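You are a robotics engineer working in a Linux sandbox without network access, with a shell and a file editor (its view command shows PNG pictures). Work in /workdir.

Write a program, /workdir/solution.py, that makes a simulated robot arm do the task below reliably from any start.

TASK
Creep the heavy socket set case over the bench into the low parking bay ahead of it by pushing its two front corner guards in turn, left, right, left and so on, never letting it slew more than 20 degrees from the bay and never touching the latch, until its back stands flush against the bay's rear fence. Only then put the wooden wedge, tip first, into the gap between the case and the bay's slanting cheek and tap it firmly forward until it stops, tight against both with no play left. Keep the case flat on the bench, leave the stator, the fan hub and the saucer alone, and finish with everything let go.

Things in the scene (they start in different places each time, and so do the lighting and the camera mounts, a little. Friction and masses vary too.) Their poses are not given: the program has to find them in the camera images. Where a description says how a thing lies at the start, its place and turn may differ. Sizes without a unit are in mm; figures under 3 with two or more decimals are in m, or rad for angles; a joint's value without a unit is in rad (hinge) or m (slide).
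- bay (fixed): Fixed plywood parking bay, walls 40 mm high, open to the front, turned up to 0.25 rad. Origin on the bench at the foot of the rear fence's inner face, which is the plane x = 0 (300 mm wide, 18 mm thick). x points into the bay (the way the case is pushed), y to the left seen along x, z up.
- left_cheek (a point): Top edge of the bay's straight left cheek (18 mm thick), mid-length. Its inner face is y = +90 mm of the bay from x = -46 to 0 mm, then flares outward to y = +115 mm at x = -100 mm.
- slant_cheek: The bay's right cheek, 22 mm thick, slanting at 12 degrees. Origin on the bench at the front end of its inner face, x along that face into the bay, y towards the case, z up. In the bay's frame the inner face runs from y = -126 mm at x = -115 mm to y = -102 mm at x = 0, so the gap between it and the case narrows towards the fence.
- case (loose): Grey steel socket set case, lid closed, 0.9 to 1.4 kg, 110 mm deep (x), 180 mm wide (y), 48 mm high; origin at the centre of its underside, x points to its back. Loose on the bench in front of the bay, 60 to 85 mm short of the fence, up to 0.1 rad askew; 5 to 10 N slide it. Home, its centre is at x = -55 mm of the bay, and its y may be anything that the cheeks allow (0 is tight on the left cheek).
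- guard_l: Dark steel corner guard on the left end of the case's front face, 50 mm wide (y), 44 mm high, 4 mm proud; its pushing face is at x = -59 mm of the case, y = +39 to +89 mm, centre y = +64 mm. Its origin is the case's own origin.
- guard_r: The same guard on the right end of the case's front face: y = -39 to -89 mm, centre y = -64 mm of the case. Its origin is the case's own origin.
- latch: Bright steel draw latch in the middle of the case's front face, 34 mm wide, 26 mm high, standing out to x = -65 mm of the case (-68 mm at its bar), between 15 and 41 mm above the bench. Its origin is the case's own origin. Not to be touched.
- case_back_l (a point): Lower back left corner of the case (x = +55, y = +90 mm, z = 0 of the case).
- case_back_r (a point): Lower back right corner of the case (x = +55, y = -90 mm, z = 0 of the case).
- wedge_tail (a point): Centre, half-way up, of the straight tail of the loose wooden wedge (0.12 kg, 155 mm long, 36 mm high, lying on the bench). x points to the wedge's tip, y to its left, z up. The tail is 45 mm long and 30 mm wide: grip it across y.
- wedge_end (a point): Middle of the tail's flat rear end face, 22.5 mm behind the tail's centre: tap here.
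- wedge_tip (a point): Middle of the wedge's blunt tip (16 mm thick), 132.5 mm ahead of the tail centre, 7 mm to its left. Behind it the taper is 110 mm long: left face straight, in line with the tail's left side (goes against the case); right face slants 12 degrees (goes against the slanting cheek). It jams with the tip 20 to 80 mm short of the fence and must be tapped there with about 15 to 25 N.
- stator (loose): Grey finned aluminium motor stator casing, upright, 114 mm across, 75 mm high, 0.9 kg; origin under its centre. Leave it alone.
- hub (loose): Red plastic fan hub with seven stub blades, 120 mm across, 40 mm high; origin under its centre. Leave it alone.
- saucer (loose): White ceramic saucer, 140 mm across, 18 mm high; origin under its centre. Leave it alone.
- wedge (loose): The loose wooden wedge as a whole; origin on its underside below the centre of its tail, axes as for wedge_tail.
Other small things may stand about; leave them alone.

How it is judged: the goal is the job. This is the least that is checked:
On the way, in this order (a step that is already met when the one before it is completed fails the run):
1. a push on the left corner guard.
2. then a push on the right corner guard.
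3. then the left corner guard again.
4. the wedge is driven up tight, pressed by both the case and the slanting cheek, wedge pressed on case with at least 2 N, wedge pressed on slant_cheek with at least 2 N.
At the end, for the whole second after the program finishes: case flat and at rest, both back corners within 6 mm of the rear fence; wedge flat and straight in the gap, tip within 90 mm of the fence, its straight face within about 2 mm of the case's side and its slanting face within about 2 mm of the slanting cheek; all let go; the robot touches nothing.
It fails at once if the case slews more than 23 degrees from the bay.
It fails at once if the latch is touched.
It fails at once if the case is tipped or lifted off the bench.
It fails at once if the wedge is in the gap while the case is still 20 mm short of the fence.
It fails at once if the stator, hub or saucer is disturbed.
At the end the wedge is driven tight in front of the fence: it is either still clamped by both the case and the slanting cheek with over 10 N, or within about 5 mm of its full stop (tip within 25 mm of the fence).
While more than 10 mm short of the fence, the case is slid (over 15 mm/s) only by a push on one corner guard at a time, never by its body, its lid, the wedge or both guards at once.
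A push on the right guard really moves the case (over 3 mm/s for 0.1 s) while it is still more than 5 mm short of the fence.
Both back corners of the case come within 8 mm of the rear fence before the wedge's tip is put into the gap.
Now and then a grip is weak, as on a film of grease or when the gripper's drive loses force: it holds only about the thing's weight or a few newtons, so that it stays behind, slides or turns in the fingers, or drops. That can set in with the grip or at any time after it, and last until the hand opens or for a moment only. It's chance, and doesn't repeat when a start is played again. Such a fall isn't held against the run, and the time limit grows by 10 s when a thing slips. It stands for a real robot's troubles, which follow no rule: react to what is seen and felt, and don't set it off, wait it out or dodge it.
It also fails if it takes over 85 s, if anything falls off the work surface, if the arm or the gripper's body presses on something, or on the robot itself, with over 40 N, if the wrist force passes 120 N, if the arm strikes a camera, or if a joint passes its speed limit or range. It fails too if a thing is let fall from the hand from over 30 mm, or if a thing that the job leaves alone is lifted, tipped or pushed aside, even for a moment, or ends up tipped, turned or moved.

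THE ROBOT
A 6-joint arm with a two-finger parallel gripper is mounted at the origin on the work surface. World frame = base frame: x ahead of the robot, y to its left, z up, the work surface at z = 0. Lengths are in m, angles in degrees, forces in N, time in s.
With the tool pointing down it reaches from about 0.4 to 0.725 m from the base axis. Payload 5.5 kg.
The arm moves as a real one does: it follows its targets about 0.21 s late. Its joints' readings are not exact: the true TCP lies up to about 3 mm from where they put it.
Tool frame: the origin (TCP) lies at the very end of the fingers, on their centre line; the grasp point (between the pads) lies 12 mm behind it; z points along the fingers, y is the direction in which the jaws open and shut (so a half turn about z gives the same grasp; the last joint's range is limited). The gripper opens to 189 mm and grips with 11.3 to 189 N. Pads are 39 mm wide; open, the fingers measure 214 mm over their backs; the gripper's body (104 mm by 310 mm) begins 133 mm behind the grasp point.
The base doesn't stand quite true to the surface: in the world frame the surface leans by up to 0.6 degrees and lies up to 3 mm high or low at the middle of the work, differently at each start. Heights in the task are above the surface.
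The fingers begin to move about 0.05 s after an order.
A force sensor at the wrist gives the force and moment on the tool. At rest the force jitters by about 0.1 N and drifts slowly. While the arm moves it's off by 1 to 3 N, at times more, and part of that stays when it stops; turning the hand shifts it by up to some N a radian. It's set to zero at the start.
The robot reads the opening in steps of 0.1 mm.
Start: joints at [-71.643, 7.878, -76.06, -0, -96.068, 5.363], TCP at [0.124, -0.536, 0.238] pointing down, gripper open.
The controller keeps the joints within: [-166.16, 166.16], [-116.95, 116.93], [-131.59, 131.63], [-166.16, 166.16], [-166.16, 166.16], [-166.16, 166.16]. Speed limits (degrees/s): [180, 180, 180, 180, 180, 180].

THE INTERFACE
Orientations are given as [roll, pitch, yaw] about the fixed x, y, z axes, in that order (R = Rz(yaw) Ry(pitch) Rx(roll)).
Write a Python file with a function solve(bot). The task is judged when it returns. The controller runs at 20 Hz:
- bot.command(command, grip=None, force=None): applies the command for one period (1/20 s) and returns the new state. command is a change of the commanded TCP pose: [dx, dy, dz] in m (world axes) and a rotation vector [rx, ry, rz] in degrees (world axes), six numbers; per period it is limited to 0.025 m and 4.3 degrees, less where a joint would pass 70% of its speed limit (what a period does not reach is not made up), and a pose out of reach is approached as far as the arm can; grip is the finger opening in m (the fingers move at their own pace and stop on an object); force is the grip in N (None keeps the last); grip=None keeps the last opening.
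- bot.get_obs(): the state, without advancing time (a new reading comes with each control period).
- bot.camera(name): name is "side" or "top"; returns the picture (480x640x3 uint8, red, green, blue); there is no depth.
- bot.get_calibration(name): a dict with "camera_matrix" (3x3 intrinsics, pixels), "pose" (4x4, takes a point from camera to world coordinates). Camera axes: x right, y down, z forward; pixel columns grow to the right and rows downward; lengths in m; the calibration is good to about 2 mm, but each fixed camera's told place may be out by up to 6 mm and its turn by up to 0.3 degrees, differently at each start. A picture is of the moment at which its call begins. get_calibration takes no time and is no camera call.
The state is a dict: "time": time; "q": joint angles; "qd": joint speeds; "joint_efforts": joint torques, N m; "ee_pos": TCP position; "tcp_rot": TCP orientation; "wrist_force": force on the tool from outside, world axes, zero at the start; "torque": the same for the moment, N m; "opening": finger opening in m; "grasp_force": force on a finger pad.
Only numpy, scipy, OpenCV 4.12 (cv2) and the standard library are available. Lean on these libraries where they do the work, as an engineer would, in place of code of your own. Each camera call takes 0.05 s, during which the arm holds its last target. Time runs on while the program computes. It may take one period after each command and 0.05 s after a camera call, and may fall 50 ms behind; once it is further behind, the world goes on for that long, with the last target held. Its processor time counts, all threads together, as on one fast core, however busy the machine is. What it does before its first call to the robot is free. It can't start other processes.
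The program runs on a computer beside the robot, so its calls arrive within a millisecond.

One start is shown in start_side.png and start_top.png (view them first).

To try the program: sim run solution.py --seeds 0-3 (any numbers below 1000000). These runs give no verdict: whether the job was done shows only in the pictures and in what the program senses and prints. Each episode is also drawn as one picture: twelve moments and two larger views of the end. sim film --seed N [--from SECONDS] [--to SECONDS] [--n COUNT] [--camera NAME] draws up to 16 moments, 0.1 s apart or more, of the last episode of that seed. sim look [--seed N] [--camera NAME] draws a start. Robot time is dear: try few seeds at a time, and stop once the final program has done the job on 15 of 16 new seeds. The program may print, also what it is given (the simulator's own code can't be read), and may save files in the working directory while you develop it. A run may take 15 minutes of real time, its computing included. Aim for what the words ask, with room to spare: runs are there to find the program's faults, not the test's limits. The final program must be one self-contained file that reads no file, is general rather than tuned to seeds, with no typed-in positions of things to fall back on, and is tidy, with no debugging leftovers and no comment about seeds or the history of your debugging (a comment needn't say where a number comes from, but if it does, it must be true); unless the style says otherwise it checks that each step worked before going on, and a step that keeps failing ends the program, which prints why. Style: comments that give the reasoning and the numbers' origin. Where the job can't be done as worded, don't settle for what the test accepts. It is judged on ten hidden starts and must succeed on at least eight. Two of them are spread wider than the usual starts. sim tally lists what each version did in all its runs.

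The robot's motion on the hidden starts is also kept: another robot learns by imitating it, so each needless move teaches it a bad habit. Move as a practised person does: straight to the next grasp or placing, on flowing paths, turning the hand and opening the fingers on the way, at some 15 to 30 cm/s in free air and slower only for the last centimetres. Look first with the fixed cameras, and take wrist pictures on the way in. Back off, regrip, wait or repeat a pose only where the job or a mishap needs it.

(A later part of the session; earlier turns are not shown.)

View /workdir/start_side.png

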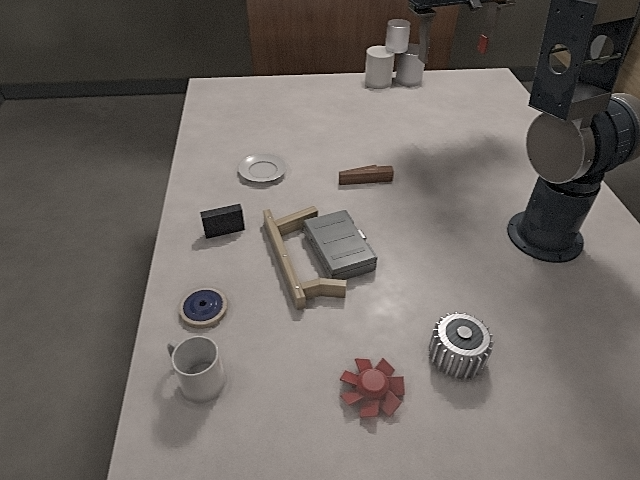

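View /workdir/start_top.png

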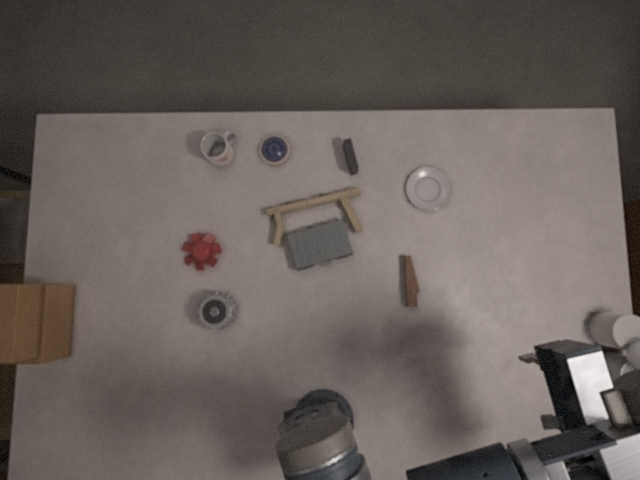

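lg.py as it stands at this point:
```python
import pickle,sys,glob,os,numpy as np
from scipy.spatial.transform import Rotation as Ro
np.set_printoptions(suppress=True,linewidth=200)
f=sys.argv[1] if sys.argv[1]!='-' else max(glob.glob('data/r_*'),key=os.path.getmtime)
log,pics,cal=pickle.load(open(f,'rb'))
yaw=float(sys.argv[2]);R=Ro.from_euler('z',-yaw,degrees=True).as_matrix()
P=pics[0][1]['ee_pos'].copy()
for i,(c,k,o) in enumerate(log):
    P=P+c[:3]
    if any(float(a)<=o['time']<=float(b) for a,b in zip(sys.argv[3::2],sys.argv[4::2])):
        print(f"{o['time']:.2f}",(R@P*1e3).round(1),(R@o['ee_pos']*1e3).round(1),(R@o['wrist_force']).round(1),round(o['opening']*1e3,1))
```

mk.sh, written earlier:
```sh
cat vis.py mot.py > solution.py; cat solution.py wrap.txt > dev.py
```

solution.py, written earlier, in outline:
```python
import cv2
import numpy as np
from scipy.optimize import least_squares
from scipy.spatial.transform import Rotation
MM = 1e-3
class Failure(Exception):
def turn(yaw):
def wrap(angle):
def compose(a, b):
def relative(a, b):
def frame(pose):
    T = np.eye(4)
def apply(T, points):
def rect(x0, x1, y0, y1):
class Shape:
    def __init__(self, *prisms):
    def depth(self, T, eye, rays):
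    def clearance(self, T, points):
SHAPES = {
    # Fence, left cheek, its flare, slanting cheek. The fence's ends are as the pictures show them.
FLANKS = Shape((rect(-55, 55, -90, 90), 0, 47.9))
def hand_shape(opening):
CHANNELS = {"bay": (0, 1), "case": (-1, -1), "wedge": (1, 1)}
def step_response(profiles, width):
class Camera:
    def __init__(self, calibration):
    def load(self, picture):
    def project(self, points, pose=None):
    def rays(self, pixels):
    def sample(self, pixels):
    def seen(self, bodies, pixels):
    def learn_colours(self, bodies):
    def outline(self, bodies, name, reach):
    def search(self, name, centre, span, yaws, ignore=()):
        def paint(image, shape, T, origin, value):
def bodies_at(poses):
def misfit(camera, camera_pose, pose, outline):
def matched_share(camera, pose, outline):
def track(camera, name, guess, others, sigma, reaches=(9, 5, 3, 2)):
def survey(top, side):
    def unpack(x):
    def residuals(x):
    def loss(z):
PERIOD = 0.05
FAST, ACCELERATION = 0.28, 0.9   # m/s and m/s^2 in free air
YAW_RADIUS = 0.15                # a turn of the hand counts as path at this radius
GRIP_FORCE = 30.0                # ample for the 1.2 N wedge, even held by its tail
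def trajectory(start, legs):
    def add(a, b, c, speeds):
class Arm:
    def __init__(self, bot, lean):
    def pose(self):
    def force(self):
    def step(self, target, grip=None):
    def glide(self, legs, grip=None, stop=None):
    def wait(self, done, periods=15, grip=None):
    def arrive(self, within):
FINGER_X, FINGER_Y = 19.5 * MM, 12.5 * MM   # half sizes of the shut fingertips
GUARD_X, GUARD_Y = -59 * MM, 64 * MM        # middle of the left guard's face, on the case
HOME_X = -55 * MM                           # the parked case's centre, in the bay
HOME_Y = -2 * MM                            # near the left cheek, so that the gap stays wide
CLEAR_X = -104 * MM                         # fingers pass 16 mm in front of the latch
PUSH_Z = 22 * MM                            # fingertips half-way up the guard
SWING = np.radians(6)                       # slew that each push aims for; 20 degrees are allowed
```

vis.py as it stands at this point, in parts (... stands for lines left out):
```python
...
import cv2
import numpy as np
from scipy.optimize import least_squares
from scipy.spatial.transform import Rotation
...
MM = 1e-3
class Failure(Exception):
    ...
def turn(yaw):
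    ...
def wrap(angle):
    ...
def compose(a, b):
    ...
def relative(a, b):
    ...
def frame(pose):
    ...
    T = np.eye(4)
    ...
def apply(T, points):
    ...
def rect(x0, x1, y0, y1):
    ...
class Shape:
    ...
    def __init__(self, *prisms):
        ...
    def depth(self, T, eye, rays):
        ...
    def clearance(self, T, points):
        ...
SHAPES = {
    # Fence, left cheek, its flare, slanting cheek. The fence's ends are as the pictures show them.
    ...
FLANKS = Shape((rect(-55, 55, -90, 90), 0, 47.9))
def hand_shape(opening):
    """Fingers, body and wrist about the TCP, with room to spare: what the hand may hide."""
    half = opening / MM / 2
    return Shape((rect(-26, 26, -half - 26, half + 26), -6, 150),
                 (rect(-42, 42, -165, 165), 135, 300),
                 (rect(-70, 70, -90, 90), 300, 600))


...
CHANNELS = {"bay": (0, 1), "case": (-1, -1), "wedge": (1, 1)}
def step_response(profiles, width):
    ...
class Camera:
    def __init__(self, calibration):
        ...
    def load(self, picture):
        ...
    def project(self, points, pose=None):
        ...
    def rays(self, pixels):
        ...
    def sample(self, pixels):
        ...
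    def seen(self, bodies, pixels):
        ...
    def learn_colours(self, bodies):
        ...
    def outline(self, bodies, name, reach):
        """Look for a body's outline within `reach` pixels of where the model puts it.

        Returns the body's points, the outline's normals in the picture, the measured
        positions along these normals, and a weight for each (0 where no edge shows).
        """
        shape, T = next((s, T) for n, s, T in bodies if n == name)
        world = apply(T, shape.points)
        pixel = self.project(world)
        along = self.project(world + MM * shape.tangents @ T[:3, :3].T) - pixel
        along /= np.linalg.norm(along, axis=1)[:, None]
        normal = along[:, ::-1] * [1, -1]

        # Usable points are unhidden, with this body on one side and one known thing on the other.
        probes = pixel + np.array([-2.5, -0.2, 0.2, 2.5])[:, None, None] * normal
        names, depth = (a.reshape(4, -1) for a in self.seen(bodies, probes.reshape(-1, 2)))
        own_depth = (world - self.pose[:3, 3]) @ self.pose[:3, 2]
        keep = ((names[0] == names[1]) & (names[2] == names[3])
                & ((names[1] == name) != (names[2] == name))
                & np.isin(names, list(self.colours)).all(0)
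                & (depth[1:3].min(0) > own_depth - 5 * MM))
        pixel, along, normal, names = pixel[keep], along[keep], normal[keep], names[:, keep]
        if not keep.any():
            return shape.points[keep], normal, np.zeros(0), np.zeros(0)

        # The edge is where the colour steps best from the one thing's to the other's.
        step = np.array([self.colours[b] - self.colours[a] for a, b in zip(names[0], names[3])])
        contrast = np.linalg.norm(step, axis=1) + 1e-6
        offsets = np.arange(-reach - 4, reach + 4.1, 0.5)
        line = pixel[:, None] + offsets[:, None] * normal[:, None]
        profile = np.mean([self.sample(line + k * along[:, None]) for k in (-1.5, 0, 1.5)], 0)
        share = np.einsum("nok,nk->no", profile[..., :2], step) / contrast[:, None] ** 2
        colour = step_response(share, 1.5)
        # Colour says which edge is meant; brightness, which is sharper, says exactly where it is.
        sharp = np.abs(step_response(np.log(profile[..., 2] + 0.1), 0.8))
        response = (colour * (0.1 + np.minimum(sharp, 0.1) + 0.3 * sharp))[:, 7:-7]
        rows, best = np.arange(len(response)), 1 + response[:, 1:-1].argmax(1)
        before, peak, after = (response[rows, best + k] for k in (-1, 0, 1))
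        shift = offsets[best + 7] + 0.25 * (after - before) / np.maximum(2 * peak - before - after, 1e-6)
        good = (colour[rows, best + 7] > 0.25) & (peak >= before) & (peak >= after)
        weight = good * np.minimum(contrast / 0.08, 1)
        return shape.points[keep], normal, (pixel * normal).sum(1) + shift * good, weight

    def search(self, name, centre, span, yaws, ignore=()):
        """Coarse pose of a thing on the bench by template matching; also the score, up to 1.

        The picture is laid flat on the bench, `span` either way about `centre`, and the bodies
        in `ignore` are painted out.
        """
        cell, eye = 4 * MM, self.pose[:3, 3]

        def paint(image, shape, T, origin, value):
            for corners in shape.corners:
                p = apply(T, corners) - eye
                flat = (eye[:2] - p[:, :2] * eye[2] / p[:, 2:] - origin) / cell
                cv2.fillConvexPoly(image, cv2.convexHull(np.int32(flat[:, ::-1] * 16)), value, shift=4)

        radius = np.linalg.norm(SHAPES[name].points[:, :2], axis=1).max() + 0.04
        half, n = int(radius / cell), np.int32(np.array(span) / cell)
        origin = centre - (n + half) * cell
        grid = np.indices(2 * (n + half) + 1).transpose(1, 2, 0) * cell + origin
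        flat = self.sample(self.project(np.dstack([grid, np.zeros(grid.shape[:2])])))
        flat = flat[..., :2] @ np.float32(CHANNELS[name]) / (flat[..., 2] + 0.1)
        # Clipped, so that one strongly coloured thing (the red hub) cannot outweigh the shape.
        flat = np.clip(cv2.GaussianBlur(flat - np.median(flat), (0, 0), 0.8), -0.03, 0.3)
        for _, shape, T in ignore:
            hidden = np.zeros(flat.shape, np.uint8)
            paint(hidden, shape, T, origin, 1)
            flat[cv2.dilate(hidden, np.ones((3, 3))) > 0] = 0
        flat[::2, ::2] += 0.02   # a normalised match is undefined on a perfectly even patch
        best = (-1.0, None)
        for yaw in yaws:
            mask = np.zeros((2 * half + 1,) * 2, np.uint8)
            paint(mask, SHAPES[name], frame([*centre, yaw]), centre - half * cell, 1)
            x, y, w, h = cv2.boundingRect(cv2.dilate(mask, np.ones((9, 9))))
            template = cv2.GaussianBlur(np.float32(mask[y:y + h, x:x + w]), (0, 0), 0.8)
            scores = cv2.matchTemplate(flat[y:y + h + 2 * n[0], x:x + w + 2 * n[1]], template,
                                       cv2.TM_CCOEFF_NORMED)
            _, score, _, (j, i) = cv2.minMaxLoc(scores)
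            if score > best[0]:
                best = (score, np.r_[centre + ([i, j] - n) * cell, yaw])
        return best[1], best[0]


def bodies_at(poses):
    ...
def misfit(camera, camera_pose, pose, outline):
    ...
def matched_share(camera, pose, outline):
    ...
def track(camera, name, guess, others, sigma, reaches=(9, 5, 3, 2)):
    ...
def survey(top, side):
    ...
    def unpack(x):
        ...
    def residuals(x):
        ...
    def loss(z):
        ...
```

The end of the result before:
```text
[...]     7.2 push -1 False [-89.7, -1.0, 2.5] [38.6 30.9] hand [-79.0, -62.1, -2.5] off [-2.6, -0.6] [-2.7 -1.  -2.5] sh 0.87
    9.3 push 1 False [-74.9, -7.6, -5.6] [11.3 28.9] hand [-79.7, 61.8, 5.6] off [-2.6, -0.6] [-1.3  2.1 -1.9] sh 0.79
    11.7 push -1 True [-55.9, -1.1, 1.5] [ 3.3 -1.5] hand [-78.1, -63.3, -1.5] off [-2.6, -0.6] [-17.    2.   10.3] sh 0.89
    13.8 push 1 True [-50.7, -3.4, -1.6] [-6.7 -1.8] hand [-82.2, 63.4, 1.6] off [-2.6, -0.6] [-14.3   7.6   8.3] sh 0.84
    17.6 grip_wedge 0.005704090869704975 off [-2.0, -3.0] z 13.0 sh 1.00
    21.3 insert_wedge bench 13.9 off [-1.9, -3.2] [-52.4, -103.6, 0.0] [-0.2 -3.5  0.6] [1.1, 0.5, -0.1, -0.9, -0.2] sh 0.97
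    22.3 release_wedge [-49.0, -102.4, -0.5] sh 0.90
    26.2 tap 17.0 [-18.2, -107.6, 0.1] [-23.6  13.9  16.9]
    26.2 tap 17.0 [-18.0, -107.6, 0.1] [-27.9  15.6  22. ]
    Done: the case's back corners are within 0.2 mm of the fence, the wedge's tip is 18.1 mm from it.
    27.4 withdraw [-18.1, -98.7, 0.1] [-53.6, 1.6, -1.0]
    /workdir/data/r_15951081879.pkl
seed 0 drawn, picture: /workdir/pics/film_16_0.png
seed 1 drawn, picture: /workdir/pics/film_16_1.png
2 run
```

```bash
cd /workdir; cat > ov.py <<'E'
import pickle,sys
from solution import *
np.set_printoptions(suppress=True,linewidth=200)
log,pics,cal=pickle.load(open(sys.argv[1],'rb'))[:3]
top,side=Camera(cal['top']),Camera(cal['side']);top.load(pics[0][2]);side.load(pics[1][2]);P=survey(top,side)
c=side.project(np.r_[compose(P['bay'],[-.11,-.02,0])[:2],0.02]).astype(int);x0,y0=c-[80,75];k=4
out=[cv2.resize(p[y0:y0+150,x0:x0+160,::-1],None,fx=k,fy=k,interpolation=cv2.INTER_CUBIC) for n,o,p in pics[2:]]
out+=[out[0]*0]*(-len(out)%3)
cv2.imwrite('pics/z.png',np.vstack([np.hstack(out[i:i+3]) for i in range(0,len(out),3)]))
E
python3 ov.py data/r_15951081879.pkl; python3 lg.py data/r_15951081879.pkl 12.7 11.5 14.4 25.3 26.8
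```

View /workdir/pics/z.png

```text
11.53 [484.8  31.1  22. ] [481.7  30.6  22.3] [-2.8 -1.2 -1.8] 0.5
11.58 [485.4  31.1  22. ] [482.4  30.6  22.3] [-2.5 -0.8 -2.3] 0.5
11.63 [486.   31.1  22. ] [483.   30.6  22.3] [-3.5 -0.4 -2.5] 0.5
11.68 [486.6  31.1  22. ] [483.2  30.7  22.2] [-17.    2.   10.3] 0.5
11.78 [485.6  31.1  21.8] [483.3  30.6  22.2] [-23.    3.5  16. ] 0.5
11.83 [482.4  31.   21.1] [483.3  30.6  22.2] [-24.2   3.9  18.4] 0.5
11.88 [477.2  30.8  20. ] [483.3  30.6  22.2] [-23.9   3.9  18.1] 0.5
11.93 [470.1  30.4  19.2] [483.3  30.7  22.3] [-23.6   2.9   4.8] 0.5
11.98 [464.1  30.3  19.1] [483.1  30.7  22.7] [-1.9  0.4 -3.5] 0.5
12.03 [460.3  32.   19.1] [482.4  30.6  23.2] [4.1 1.5 0.9] 0.5
12.08 [458.   35.2  19.1] [479.1  30.2  23.2] [ 2.3  0.3 -0.2] 0.5
12.13 [457.1  40.8  19.3] [474.2  30.3  22.6] [ 0.1 -0.1 -0.3] 0.5
12.18 [456.9  48.6  19.5] [469.5  31.5  22. ] [-0.8 -0.5  0.3] 0.5
12.23 [456.6  58.5  19.7] [465.8  34.2  21.5] [-0.9 -0.4  0.1] 0.5
12.28 [456.4  70.   20. ] [463.   38.5  21.1] [-0.4 -1.2 -0.4] 0.5
12.33 [456.   81.7  20.2] [461.1  44.6  20.9] [ 0.2 -1.8 -0.2] 0.5
12.38 [455.7  93.4  20.5] [459.9  52.3  20.8] [ 0.1 -0.8 -0.5] 0.5
12.43 [455.4 105.1  20.8] [458.8  61.2  20.8] [ 1.  -0.6  0.3] 0.5
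12.48 [455.1 116.8  21.1] [457.4  70.8  20.8] [0.6 0.8 2.4] 0.5
12.53 [454.8 128.4  21.3] [455.3  80.9  19.9] [-2.4 -0.1 -0.1] 0.5
12.58 [454.6 138.3  21.6] [453.8  91.4  19.3] [ 0.   0.9 -0.9] 0.5
12.63 [454.4 146.1  21.7] [453.3 102.3  19.4] [0.1 1.2 0.6] 0.5
12.68 [454.9 151.6  21.9] [453.1 113.   19.6] [0.1 1.9 0.7] 0.5
12.73 [457.  155.2  21.9] [453.  122.8  19.8] [-0.2  1.9  0.9] 0.5
12.78 [460.9 157.3  22. ] [453.2 131.5  20.1] [-0.6  2.6  0.6] 0.5
12.83 [465.2 157.9  22. ] [454.1 138.8  20.3] [-0.9  2.6 -0.1] 0.5
12.88 [469.1 158.1  22. ] [456.2 144.7  20.7] [-0.3  2.5  0.1] 0.5
12.93 [473.  158.3  22. ] [459.  149.1  21.2] [0.5 2.8 0.7] 0.5
12.98 [476.3 158.7  22. ] [462.  152.1  21.5] [0.2 1.5 0.3] 0.5
13.03 [479.1 159.   22. ] [465.3 154.2  21.8] [0.1 2.  0.7] 0.5
13.08 [480.2 159.1  22. ] [468.7 155.7  21.9] [0.5 2.  0. ] 0.5
13.13 [480.8 159.1  22. ] [471.8 157.1  22. ] [1.2 1.7 0.7] 0.5
13.18 [481.4 159.1  22. ] [474.3 158.3  22.1] [1.3 1.6 0.3] 0.5
13.23 [482.  159.1  22. ] [476.3 159.2  22.2] [1.4 1.2 0.2] 0.5
13.28 [482.6 159.1  22. ] [477.8 159.7  22.2] [1.2 1.7 0.1] 0.5
13.33 [483.2 159.1  22. ] [478.8 159.9  22.2] [-1.9  2.8  0.6] 0.5
13.38 [483.8 159.1  22. ] [479.7 159.9  22.2] [-1.8  3.1  0.3] 0.5
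13.43 [484.4 159.2  22. ] [480.7 159.9  22.2] [-1.7  2.8 -0.2] 0.5
13.48 [485.  159.2  22. ] [481.6 159.8  22.2] [-1.7  2.6 -0.9] 0.5
13.53 [485.6 159.2  22. ] [482.4 159.7  22.3] [-1.6  2.9 -0.8] 0.5
13.58 [486.2 159.3  22. ] [483.1 159.5  22.3] [-2.   2.6 -1.1] 0.5
13.63 [486.8 159.3  22. ] [483.8 159.4  22.3] [-1.6  2.3 -1.4] 0.5
13.68 [487.4 159.3  22. ] [484.4 159.4  22.3] [-5.2  4.6 -1. ] 0.5
13.73 [488.  159.4  22. ] [484.5 159.3  22.3] [-11.    8.7   4.7] 0.5
13.78 [488.6 159.7  22. ] [484.5 159.3  22.3] [-14.3   7.6   8.3] 0.5
13.88 [487.5 159.6  21.8] [484.5 159.3  22.3] [-20.8   6.9  15.4] 0.5
13.93 [484.2 159.5  21.2] [484.5 159.3  22.3] [-21.9   6.8  17.3] 0.5
13.98 [478.8 159.4  20.1] [484.5 159.3  22.3] [-21.4   6.9  17. ] 0.5
14.03 [472.2 159.3  19.8] [484.5 159.3  22.4] [-20.1   6.3   2.8] 0.5
14.08 [466.1 159.3  21.3] [484.3 159.   22.7] [ 1.8  0.2 -0.7] 0.5
14.13 [462.1 159.3  24.1] [483.  159.2  23.3] [3.2 1.2 0.5] 0.5
14.18 [460.  159.3  28.3] [479.3 159.   23.6] [2.5 0.4 0.4] 0.5
14.23 [459.5 159.3  34.5] [475.  159.   24.3] [-0.9  0.4 -0.4] 0.5
14.28 [459.5 159.3  43. ] [471.9 159.5  25.9] [ 0.1  1.5 -1.3] 0.5
14.33 [459.5 159.2  53. ] [468.9 159.7  29. ] [-0.4  1.  -1.7] 0.5
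14.38 [458.9 157.8  61.2] [465.9 159.6  33.5] [2.3 2.1 1.7] 0.5
25.33 [416.2 -13.9  15. ] [413.4 -14.1  15.3] [-3.6  4.1 -0.5] 0.5
25.38 [416.8 -13.9  15. ] [413.8 -14.   15.3] [-5.4  5.8 -0.5] 0.5
25.43 [417.4 -13.8  15. ] [414.2 -14.   15.2] [-5.8  6.5 -0.1] 0.5
25.48 [418.  -13.7  15. ] [414.6 -14.   15.2] [-6.2  6.8 -0.6] 0.5
25.53 [418.6 -13.5  15. ] [415.1 -13.9  15.1] [-6.1  7.1 -0.7] 0.5
25.58 [419.2 -13.4  15. ] [415.6 -13.9  15.1] [-6.5  7.6 -0.5] 0.5
25.63 [419.8 -13.2  15. ] [416.1 -13.8  15.1] [-6.7  7.5 -0.3] 0.5
25.68 [420.4 -13.   15. ] [416.6 -13.8  15.1] [-7.3  7.9 -0.4] 0.5
25.73 [421.  -12.8  15. ] [417.3 -13.7  15.1] [-6.5  7.6 -0.5] 0.5
25.78 [421.6 -12.6  15. ] [417.9 -13.6  15.1] [-7.1  8.4 -0.4] 0.5
25.83 [422.2 -12.4  15. ] [418.5 -13.6  15.1] [-7.2  8.5 -0.1] 0.5
25.88 [422.8 -12.2  15. ] [419.  -13.5  15. ] [-6.7  8.  -0.8] 0.5
25.93 [423.4 -12.   15. ] [419.6 -13.5  15. ] [-9.2 11.3  0.2] 0.5
25.98 [424.  -11.7  15. ] [420.5 -13.5  15.1] [-2.2 -0.  -0.7] 0.5
26.03 [424.6 -11.7  15. ] [421.9 -13.3  15.3] [-4.9  4.8  0.7] 0.5
26.08 [425.2 -11.6  15. ] [422.2 -13.3  15.2] [-8.5  7.8  0.4] 0.5
26.13 [425.8 -11.4  15. ] [422.5 -13.2  15.1] [-16.1  11.    9.2] 0.5
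26.18 [426.4 -11.1  15.1] [422.9 -13.1  15.1] [-23.2  15.   16.8] 0.5
26.23 [425.5 -11.3  14.9] [423.1 -13.1  15.1] [-27.5  16.7  21.9] 0.5
26.28 [424.5 -11.4  14.7] [423.1 -13.1  15.1] [-29.8  17.3  24.6] 0.5
26.33 [421.5 -11.7  14.2] [423.  -13.1  15.1] [-29.7  17.2  25.7] 0.5
26.38 [416.4 -12.2  13.4] [423.1 -13.1  15.1] [-30.   17.3  25.4] 0.5
26.43 [411.7 -12.7  12.7] [423.2 -13.   15.3] [-20.8  18.   -4.4] 0.5
26.48 [409.  -13.   13.2] [423.3 -13.2  16. ] [-5.   6.5 -3. ] 0.5
26.53 [407.6 -13.1  15.6] [423.1 -13.3  16.6] [ 1.1  1.2 -0.2] 0.5
26.58 [407.  -13.1  20.2] [421.6 -13.4  17.1] [0.4 1.1 0. ] 0.5
26.63 [406.1 -13.1  27. ] [419.7 -13.6  17.5] [ 0.2  1.1 -1.3] 0.5
26.68 [405.  -13.1  35.7] [417.5 -13.7  18.9] [ 0.9  1.1 -1.5] 0.5
26.73 [403.8 -13.1  45.3] [414.5 -13.8  21.8] [-0.6  0.8 -1.5] 0.5
26.78 [402.6 -13.1  54.8] [411.2 -13.9  25.8] [ 1.3  1.4 -0.2] 0.5
```

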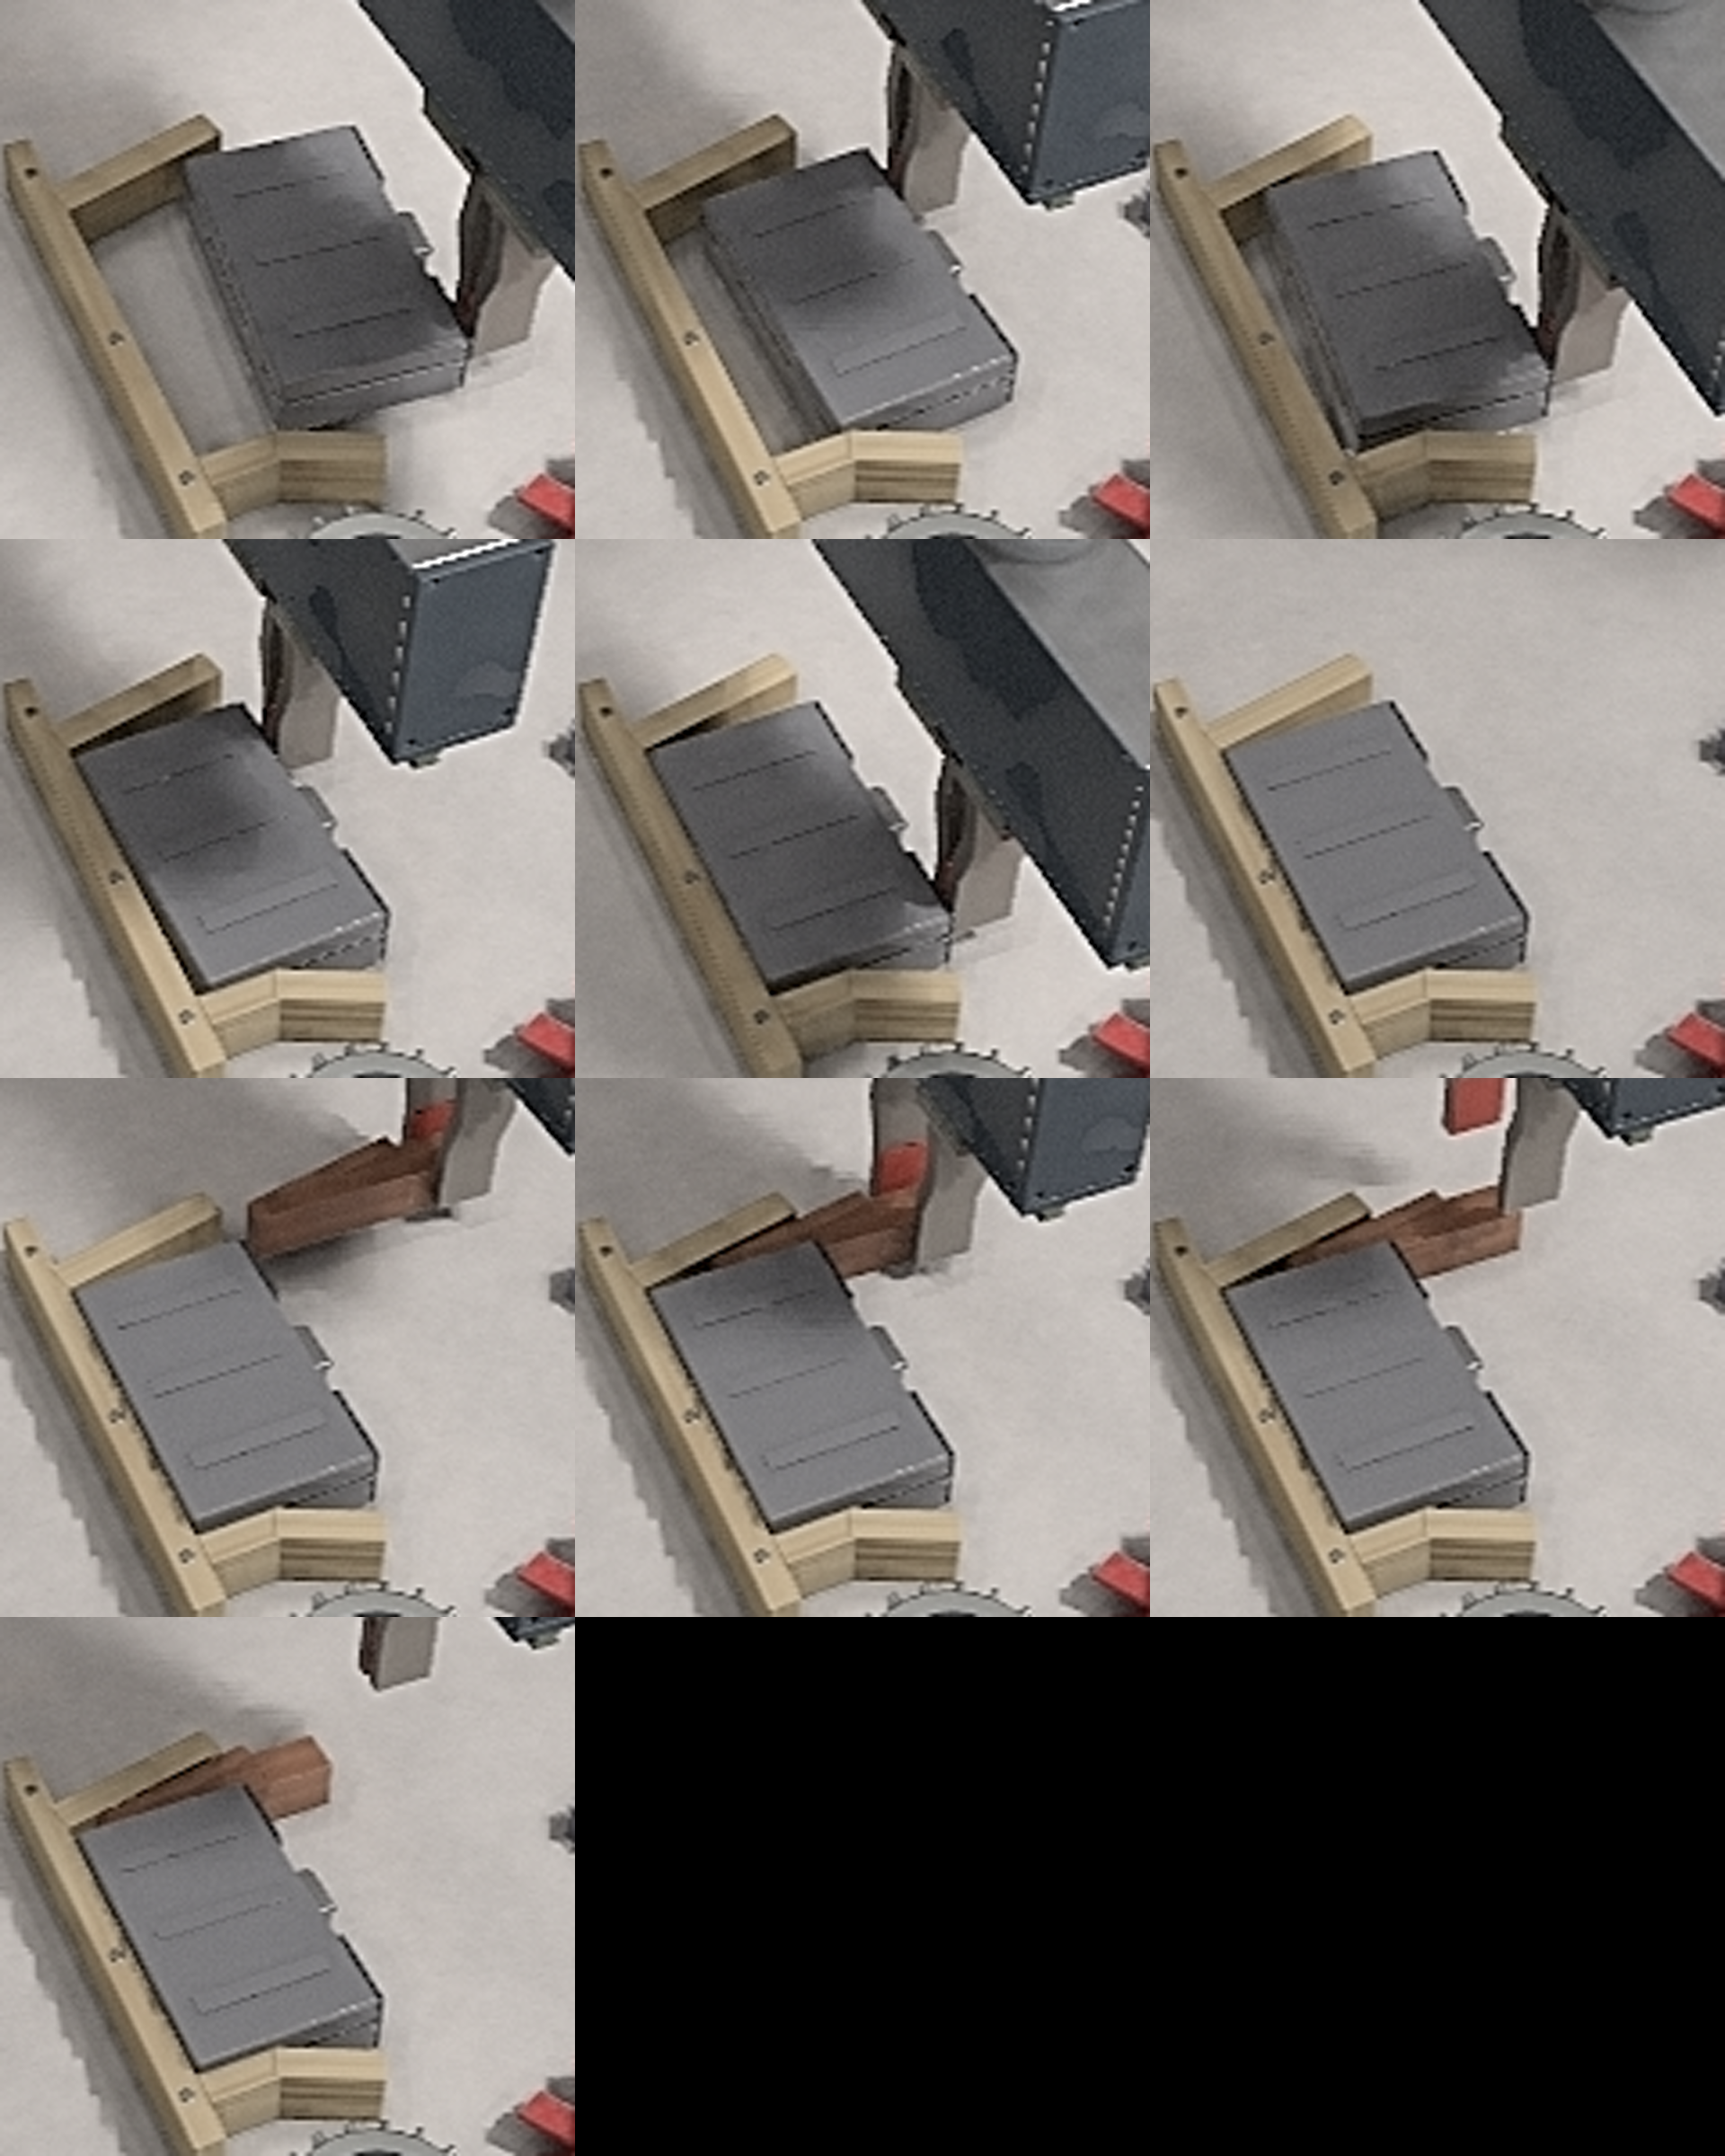

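```bash
cd /workdir; python3 - <<'E'
s=open('vis.py').read()
a=s.index("        # Usable points are unhidden");b=s.index("    def search(")
s=s[:a]+'''        # Usable points are unhidden, with this body on one side and one known thing on the other.
        probes = pixel + np.array([-5, -2.5, -0.2, 0.2, 2.5, 5])[:, None, None] * normal
        names, depth = (a.reshape(6, -1) for a in self.seen(bodies, probes.reshape(-1, 2)))
        own_depth = (world - self.pose[:3, 3]) @ self.pose[:3, 2]
        keep = ((names[1] == names[2]) & (names[3] == names[4])
                & ((names[2] == name) != (names[3] == name))
                & np.isin(names[1:5], list(self.colours)).all(0)
                & (depth[2:4].min(0) > own_depth - 5 * MM))
        guard = np.zeros(len(keep), bool)
        if name == "case":
            # Wood just beyond the pale lid's edge would be taken for that edge.
            x, y = shape.points[:, :2].T / MM
            wood = np.isin(names, ("bay", "wedge"))
            keep &= ~wood.any(0) | (wood[2:4].any(0) & (y < -89))
            guard = (x < -54) & (np.abs(np.abs(y) - 64) < 23)
        points, pixel, along, normal, guard = (a[keep] for a in (shape.points, pixel, along, normal, guard))
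        if not keep.any():
            return points, normal, np.zeros(0), np.zeros(0)
        names = names[2:4, keep]

        # The edge is where the colour steps best from the one thing's to the other's.
        step = np.array([self.colours[b] - self.colours[a] for a, b in names.T])
        contrast = np.linalg.norm(step, axis=1) + 1e-6
        offsets = np.arange(-reach - 4, reach + 4.1, 0.5)
        line = pixel[:, None] + offsets[:, None] * normal[:, None]
        profile = np.mean([self.sample(line + k * along[:, None]) for k in (-1.5, 0, 1.5)], 0)
        evidence = step_response(np.einsum("nok,nk->no", profile[..., :2], step), 1.5) / contrast[:, None] ** 2
        # Colour says which edge is meant; brightness, which is sharper, says exactly where it is.
        # Along the guards brightness does both, for they are much darker than the lid.
        brighter = step_response(np.log(profile[..., 2] + 0.1), 0.8)
        evidence[guard] = (brighter * np.where(names[0] == name, -4, 4)[:, None])[guard]
        response = (evidence * (0.1 + np.minimum(np.abs(brighter), 0.1) + 0.3 * np.abs(brighter)))[:, 7:-7]
        rows, best = np.arange(len(response)), 1 + response[:, 1:-1].argmax(1)
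        before, peak, after = (response[rows, best + k] for k in (-1, 0, 1))
        shift = offsets[best + 7] + 0.25 * (after - before) / np.maximum(2 * peak - before - after, 1e-6)
        good = (evidence[rows, best + 7] > 0.25) & (peak >= before) & (peak >= after)
        weight = good * np.where(guard, 1.5, np.minimum(contrast / 0.08, 1))
        return points, normal, (pixel * normal).sum(1) + shift * good, weight

'''+s[b:]
s=s.replace("rect(-26, 26, -half - 26, half + 26), -6, 150","rect(-23, 23, -half - 22, half + 22), -5, 150").replace("rect(-42, 42, -165, 165), 135, 300","rect(-38, 38, -163, 163), 140, 300")
open('vis.py','w').write(s)
E
sh mk.sh; cat > rp.py <<'E'
import pickle,sys
from solution import *
np.set_printoptions(suppress=True,linewidth=200)
f=lambda p:(p*[1e3,1e3,57.3]).round(1)
out=[]
for fn in sys.argv[1:]:
  log,pics,cal=pickle.load(open(fn,'rb'))[:3]
  top,side=Camera(cal['top']),Camera(cal['side']);top.load(pics[0][2]);side.load(pics[1][2]);P=survey(top,side);bay=P['bay']
  print(fn,f(relative(bay,P['case'])))
  for n,o,p in pics[2:]:
    side.load(p);h=np.r_[o['ee_pos'][:2],np.radians(o['tcp_rot'][2])];hb=relative(bay,h)
    oth=bodies_at({'bay':bay})+[('unknown',hand_shape(o['opening']),frame([*h,o['ee_pos'][2],0]))]
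    if o['opening']<.005 and abs(o['ee_pos'][2]-.022)<.003: g=compose(h,[.0785,-np.sign(hb[1])*.064,0])
    elif hb[1]<-.2: g=compose(bay,[-.055,-.003,0])
    else: continue
    r=[track(side,'case',g+np.array(d),oth,(.01,.01,.1)) for d in([0,0,0],[.004,-.003,.04],[-.004,.003,-.04])]
    print('  %.1f'%o['time'],f(hb),*[(f(relative(bay,a)).tolist(),round(float(b),2)) for a,b in r])
    pose=r[0][0];c=side.project(np.r_[pose[:2],.03]).astype(int);x0,y0=c-60;k=4
    im=cv2.resize(p[y0:y0+120,x0:x0+120,::-1],None,fx=k,fy=k,interpolation=cv2.INTER_CUBIC)
    q,nr,m,w=side.outline(bodies_at({'case':pose})+oth,'case',3);u=side.project(apply(frame(pose),q));v=u+nr*(m-(u*nr).sum(1))[:,None]
    for a,b,ww in zip(u,v,w):
        cv2.circle(im,tuple(((a-[x0,y0]+.5)*k).astype(int)),1,(0,255,0),-1)
        if ww>0: cv2.circle(im,tuple(((b-[x0,y0]+.5)*k).astype(int)),1,(0,0,255),-1)
    out.append(im)
out=out[:12];out+=[out[0]*0]*(-len(out)%4)
cv2.imwrite('pics/z.png',np.vstack([np.hstack(out[i:i+4]) for i in range(0,len(out),4)]))
E
python3 rp.py data/r_15951081879.pkl data/r_15951082113.pkl; OMP_NUM_THREADS=1 python3 t.py | cut -c1-150;  python3 rp.py data/r_15951081879.pkl data/r_15951082113.pkl >/dev/null
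```

View /workdir/pics/z.png

```text
data/r_15951081879.pkl [-129.4  -10.    -0.8]
  4.8 [-195.9   59.6   -0. ] ([-121.0, -13.0, -6.3], 0.57) ([-121.0, -13.0, -6.3], 0.57) ([-121.1, -13.0, -6.2], 0.57)
  7.2 [-168.7  -66.3   -0. ] ([-89.0, -0.9, 1.6], 0.86) ([-89.0, -0.9, 1.7], 0.86) ([-89.1, -0.9, 1.6], 0.86)
  9.3 [-150.7   61.8   -0. ] ([-75.5, -7.8, -4.1], 0.74) ([-75.7, -7.9, -4.0], 0.76) ([-75.5, -7.8, -4.1], 0.78)
  11.7 [-134.9  -66.3    0. ] ([-55.8, -1.1, 1.5], 0.97) ([-55.8, -1.1, 1.6], 0.97) ([-55.9, -1.1, 1.5], 0.97)
  13.8 [-133.8   62.3    0.1] ([-51.0, -3.9, -0.6], 0.78) ([-51.0, -3.9, -0.6], 0.78) ([-51.0, -3.9, -0.7], 0.78)
  17.6 [-374.5 -450.8    1.1] ([-51.8, -3.6, 0.1], 0.93) ([-51.8, -3.6, 0.1], 0.94) ([-51.8, -3.6, 0.1], 0.93)
data/r_15951082113.pkl [-118.7   -6.5    2.8]
  4.3 [-183.2   60.7    0. ] ([-108.4, -9.6, -5.3], 0.75) ([-108.7, -9.5, -5.6], 0.78) ([-108.7, -9.4, -5.7], 0.78)
  6.7 [-158.8  -66.5    0. ] ([-79.9, -0.8, 1.4], 0.94) ([-79.9, -0.8, 1.5], 0.94) ([-79.9, -0.8, 1.4], 0.94)
  8.8 [-138.4   61.3    0. ] ([-59.0, -10.4, -0.8], 0.84) ([-54.8, -10.5, -1.1], 0.88) ([-65.0, -3.5, -13.4], 0.75)
  10.8 [-136.3  -66.5    0.1] ([-54.4, -3.8, -0.1], 0.96) ([-54.3, -3.7, 0.0], 0.96) ([-54.5, -3.8, -0.2], 0.96)
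  13.3 [-173.7 -255.9   -2. ] ([-54.4, -5.5, -0.0], 0.94) ([-54.4, -5.6, -0.0], 0.94) ([-54.4, -5.5, -0.1], 0.94)
  [646.6 -76.5 -13.9] [-118.8   -6.4    2.8] [-165.2 -256.1   -2. ] 0.27
      [-0.   0.1 -0.3] 0.92 0.02      [ 0.  -0.3  0.1] 0.89 0.018      [ 0.  -0.1  0.1] 0.9 0.018      [ 0.  -0.1  0.1] 0.91 0.014
  [704.6  55.4   2.1] [-138.9   -9.3   -3.6] [-209.2 -338.8   17.5] 0.24
      [-0.5 -0.9 -0.3] 0.86 0.014      [0.3 1.1 0.2] 0.89 0.017      [0.3 1.1 0.2] 0.89 0.013      [0.3 1.1 0.2] 0.89 0.012
  [603.5   9.3 -12. ] [-123.6   -8.2   -4.5] [ -65.  -387.3   -1.1] 0.24
      [-0.1 -0.9 -0.2] 0.87 0.014      [0.1 1.  0.1] 0.83 0.015      [0.1 1.1 0.1] 0.83 0.014      [0.1 1.1 0.1] 0.83 0.013
  [581.8 230.4  12.7] [-129.4  -10.    -0.8] [-365.  -450.4    1. ] 0.28
      [-0.4 -0.8  0.2] 0.74 0.021      [ 0.2  0.4 -0.1] 0.96 0.021      [ 0.1  0.4 -0.1] 0.96 0.015      [ 0.1  0.4 -0.1] 0.96 0.013
  [651.  -20.3 -11.9] [-124.8  -10.4   -3.8] [-119.8 -285.7    8.6] 0.22
      [-0.3 -0.2 -0.2] 0.99 0.018      [0.3 0.  0.2] 0.99 0.019      [0.3 0.  0.2] 0.98 0.019      [0.3 0.  0.2] 0.98 0.012
  [597.9 205.7  -7.9] [-131.9   -7.5    4.1] [ -77.6 -532.2    1.5] 0.22
      [ 0.  -1.4 -0.3] 0.94 0.014      [0.1 0.5 0.1] 1.0 0.014      [0.  0.5 0.1] 1.0 0.014      [0.  0.5 0.1] 1.0 0.016
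  [652.2  41.4  -3.5] [-114.5   -9.6   -1.8] [-228.9 -282.5   28.3] 0.25
      [ 0.3 -0.8 -0.2] 0.84 0.016      [-0.1  0.3  0. ] 0.8 0.015      [-0.1  0.3  0. ] 0.8 0.016      [-0.1  0.3  0.1] 0.8 0.018
  [655.2 161.8  -6.1] [-138.   -10.7   -4.9] [-166.2 -415.4   23.3] 0.24
      [-0.1 -0.9 -0.1] 0.85 0.013      [-0.   0.5  0. ] 0.78 0.012      [-0.   0.6  0. ] 0.78 0.013      [-0.   0.5  0. ] 0.78 0.012
  [683.7 102.7   8.3] [-116.1  -10.9   -1.5] [-416.2 -404.6  -28.5] 0.22
      [ 0.4  0.4 -0.3] 0.88 0.014      [-0.2 -0.3  0.1] 0.63 0.013      [-0.2 -0.3  0.1] 0.63 0.013      [-0.2 -0.2  0.1] 0.63 0.012
  [629.  -40.4 -13.4] [-135.    -5.7   -4.1] [-227.5 -346.8    0.8] 0.2
      [-0.1  0.  -0.2] 0.75 0.014      [ 0.  -0.1  0.1] 0.97 0.016      [ 0.  -0.1  0.1] 0.97 0.012      [ 0.  -0.1  0.1] 0.97 0.013
  [713.9  13.6   8.2] [-120.7   -5.7    4.8] [-431.8 -319.   -43.9] 0.23
      [-0.3 -0.7 -0.3] 0.91 0.016      [0.5 0.8 0.2] 0.93 0.015      [ 0.2  0.9 -0. ] 0.93 0.012      [0.2 0.9 0. ] 0.93 0.014
  [648.3  45.7 -10.1] [-126.1  -12.9    4.1] [-222.6 -395.2  -13.4] 0.21
      [ 0.1 -0.5 -0.1] 0.83 0.014      [-0.   0.6  0. ] 0.88 0.014      [-0.   0.6  0. ] 0.88 0.012      [-0.   0.2  0. ] 0.87 0.011
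```

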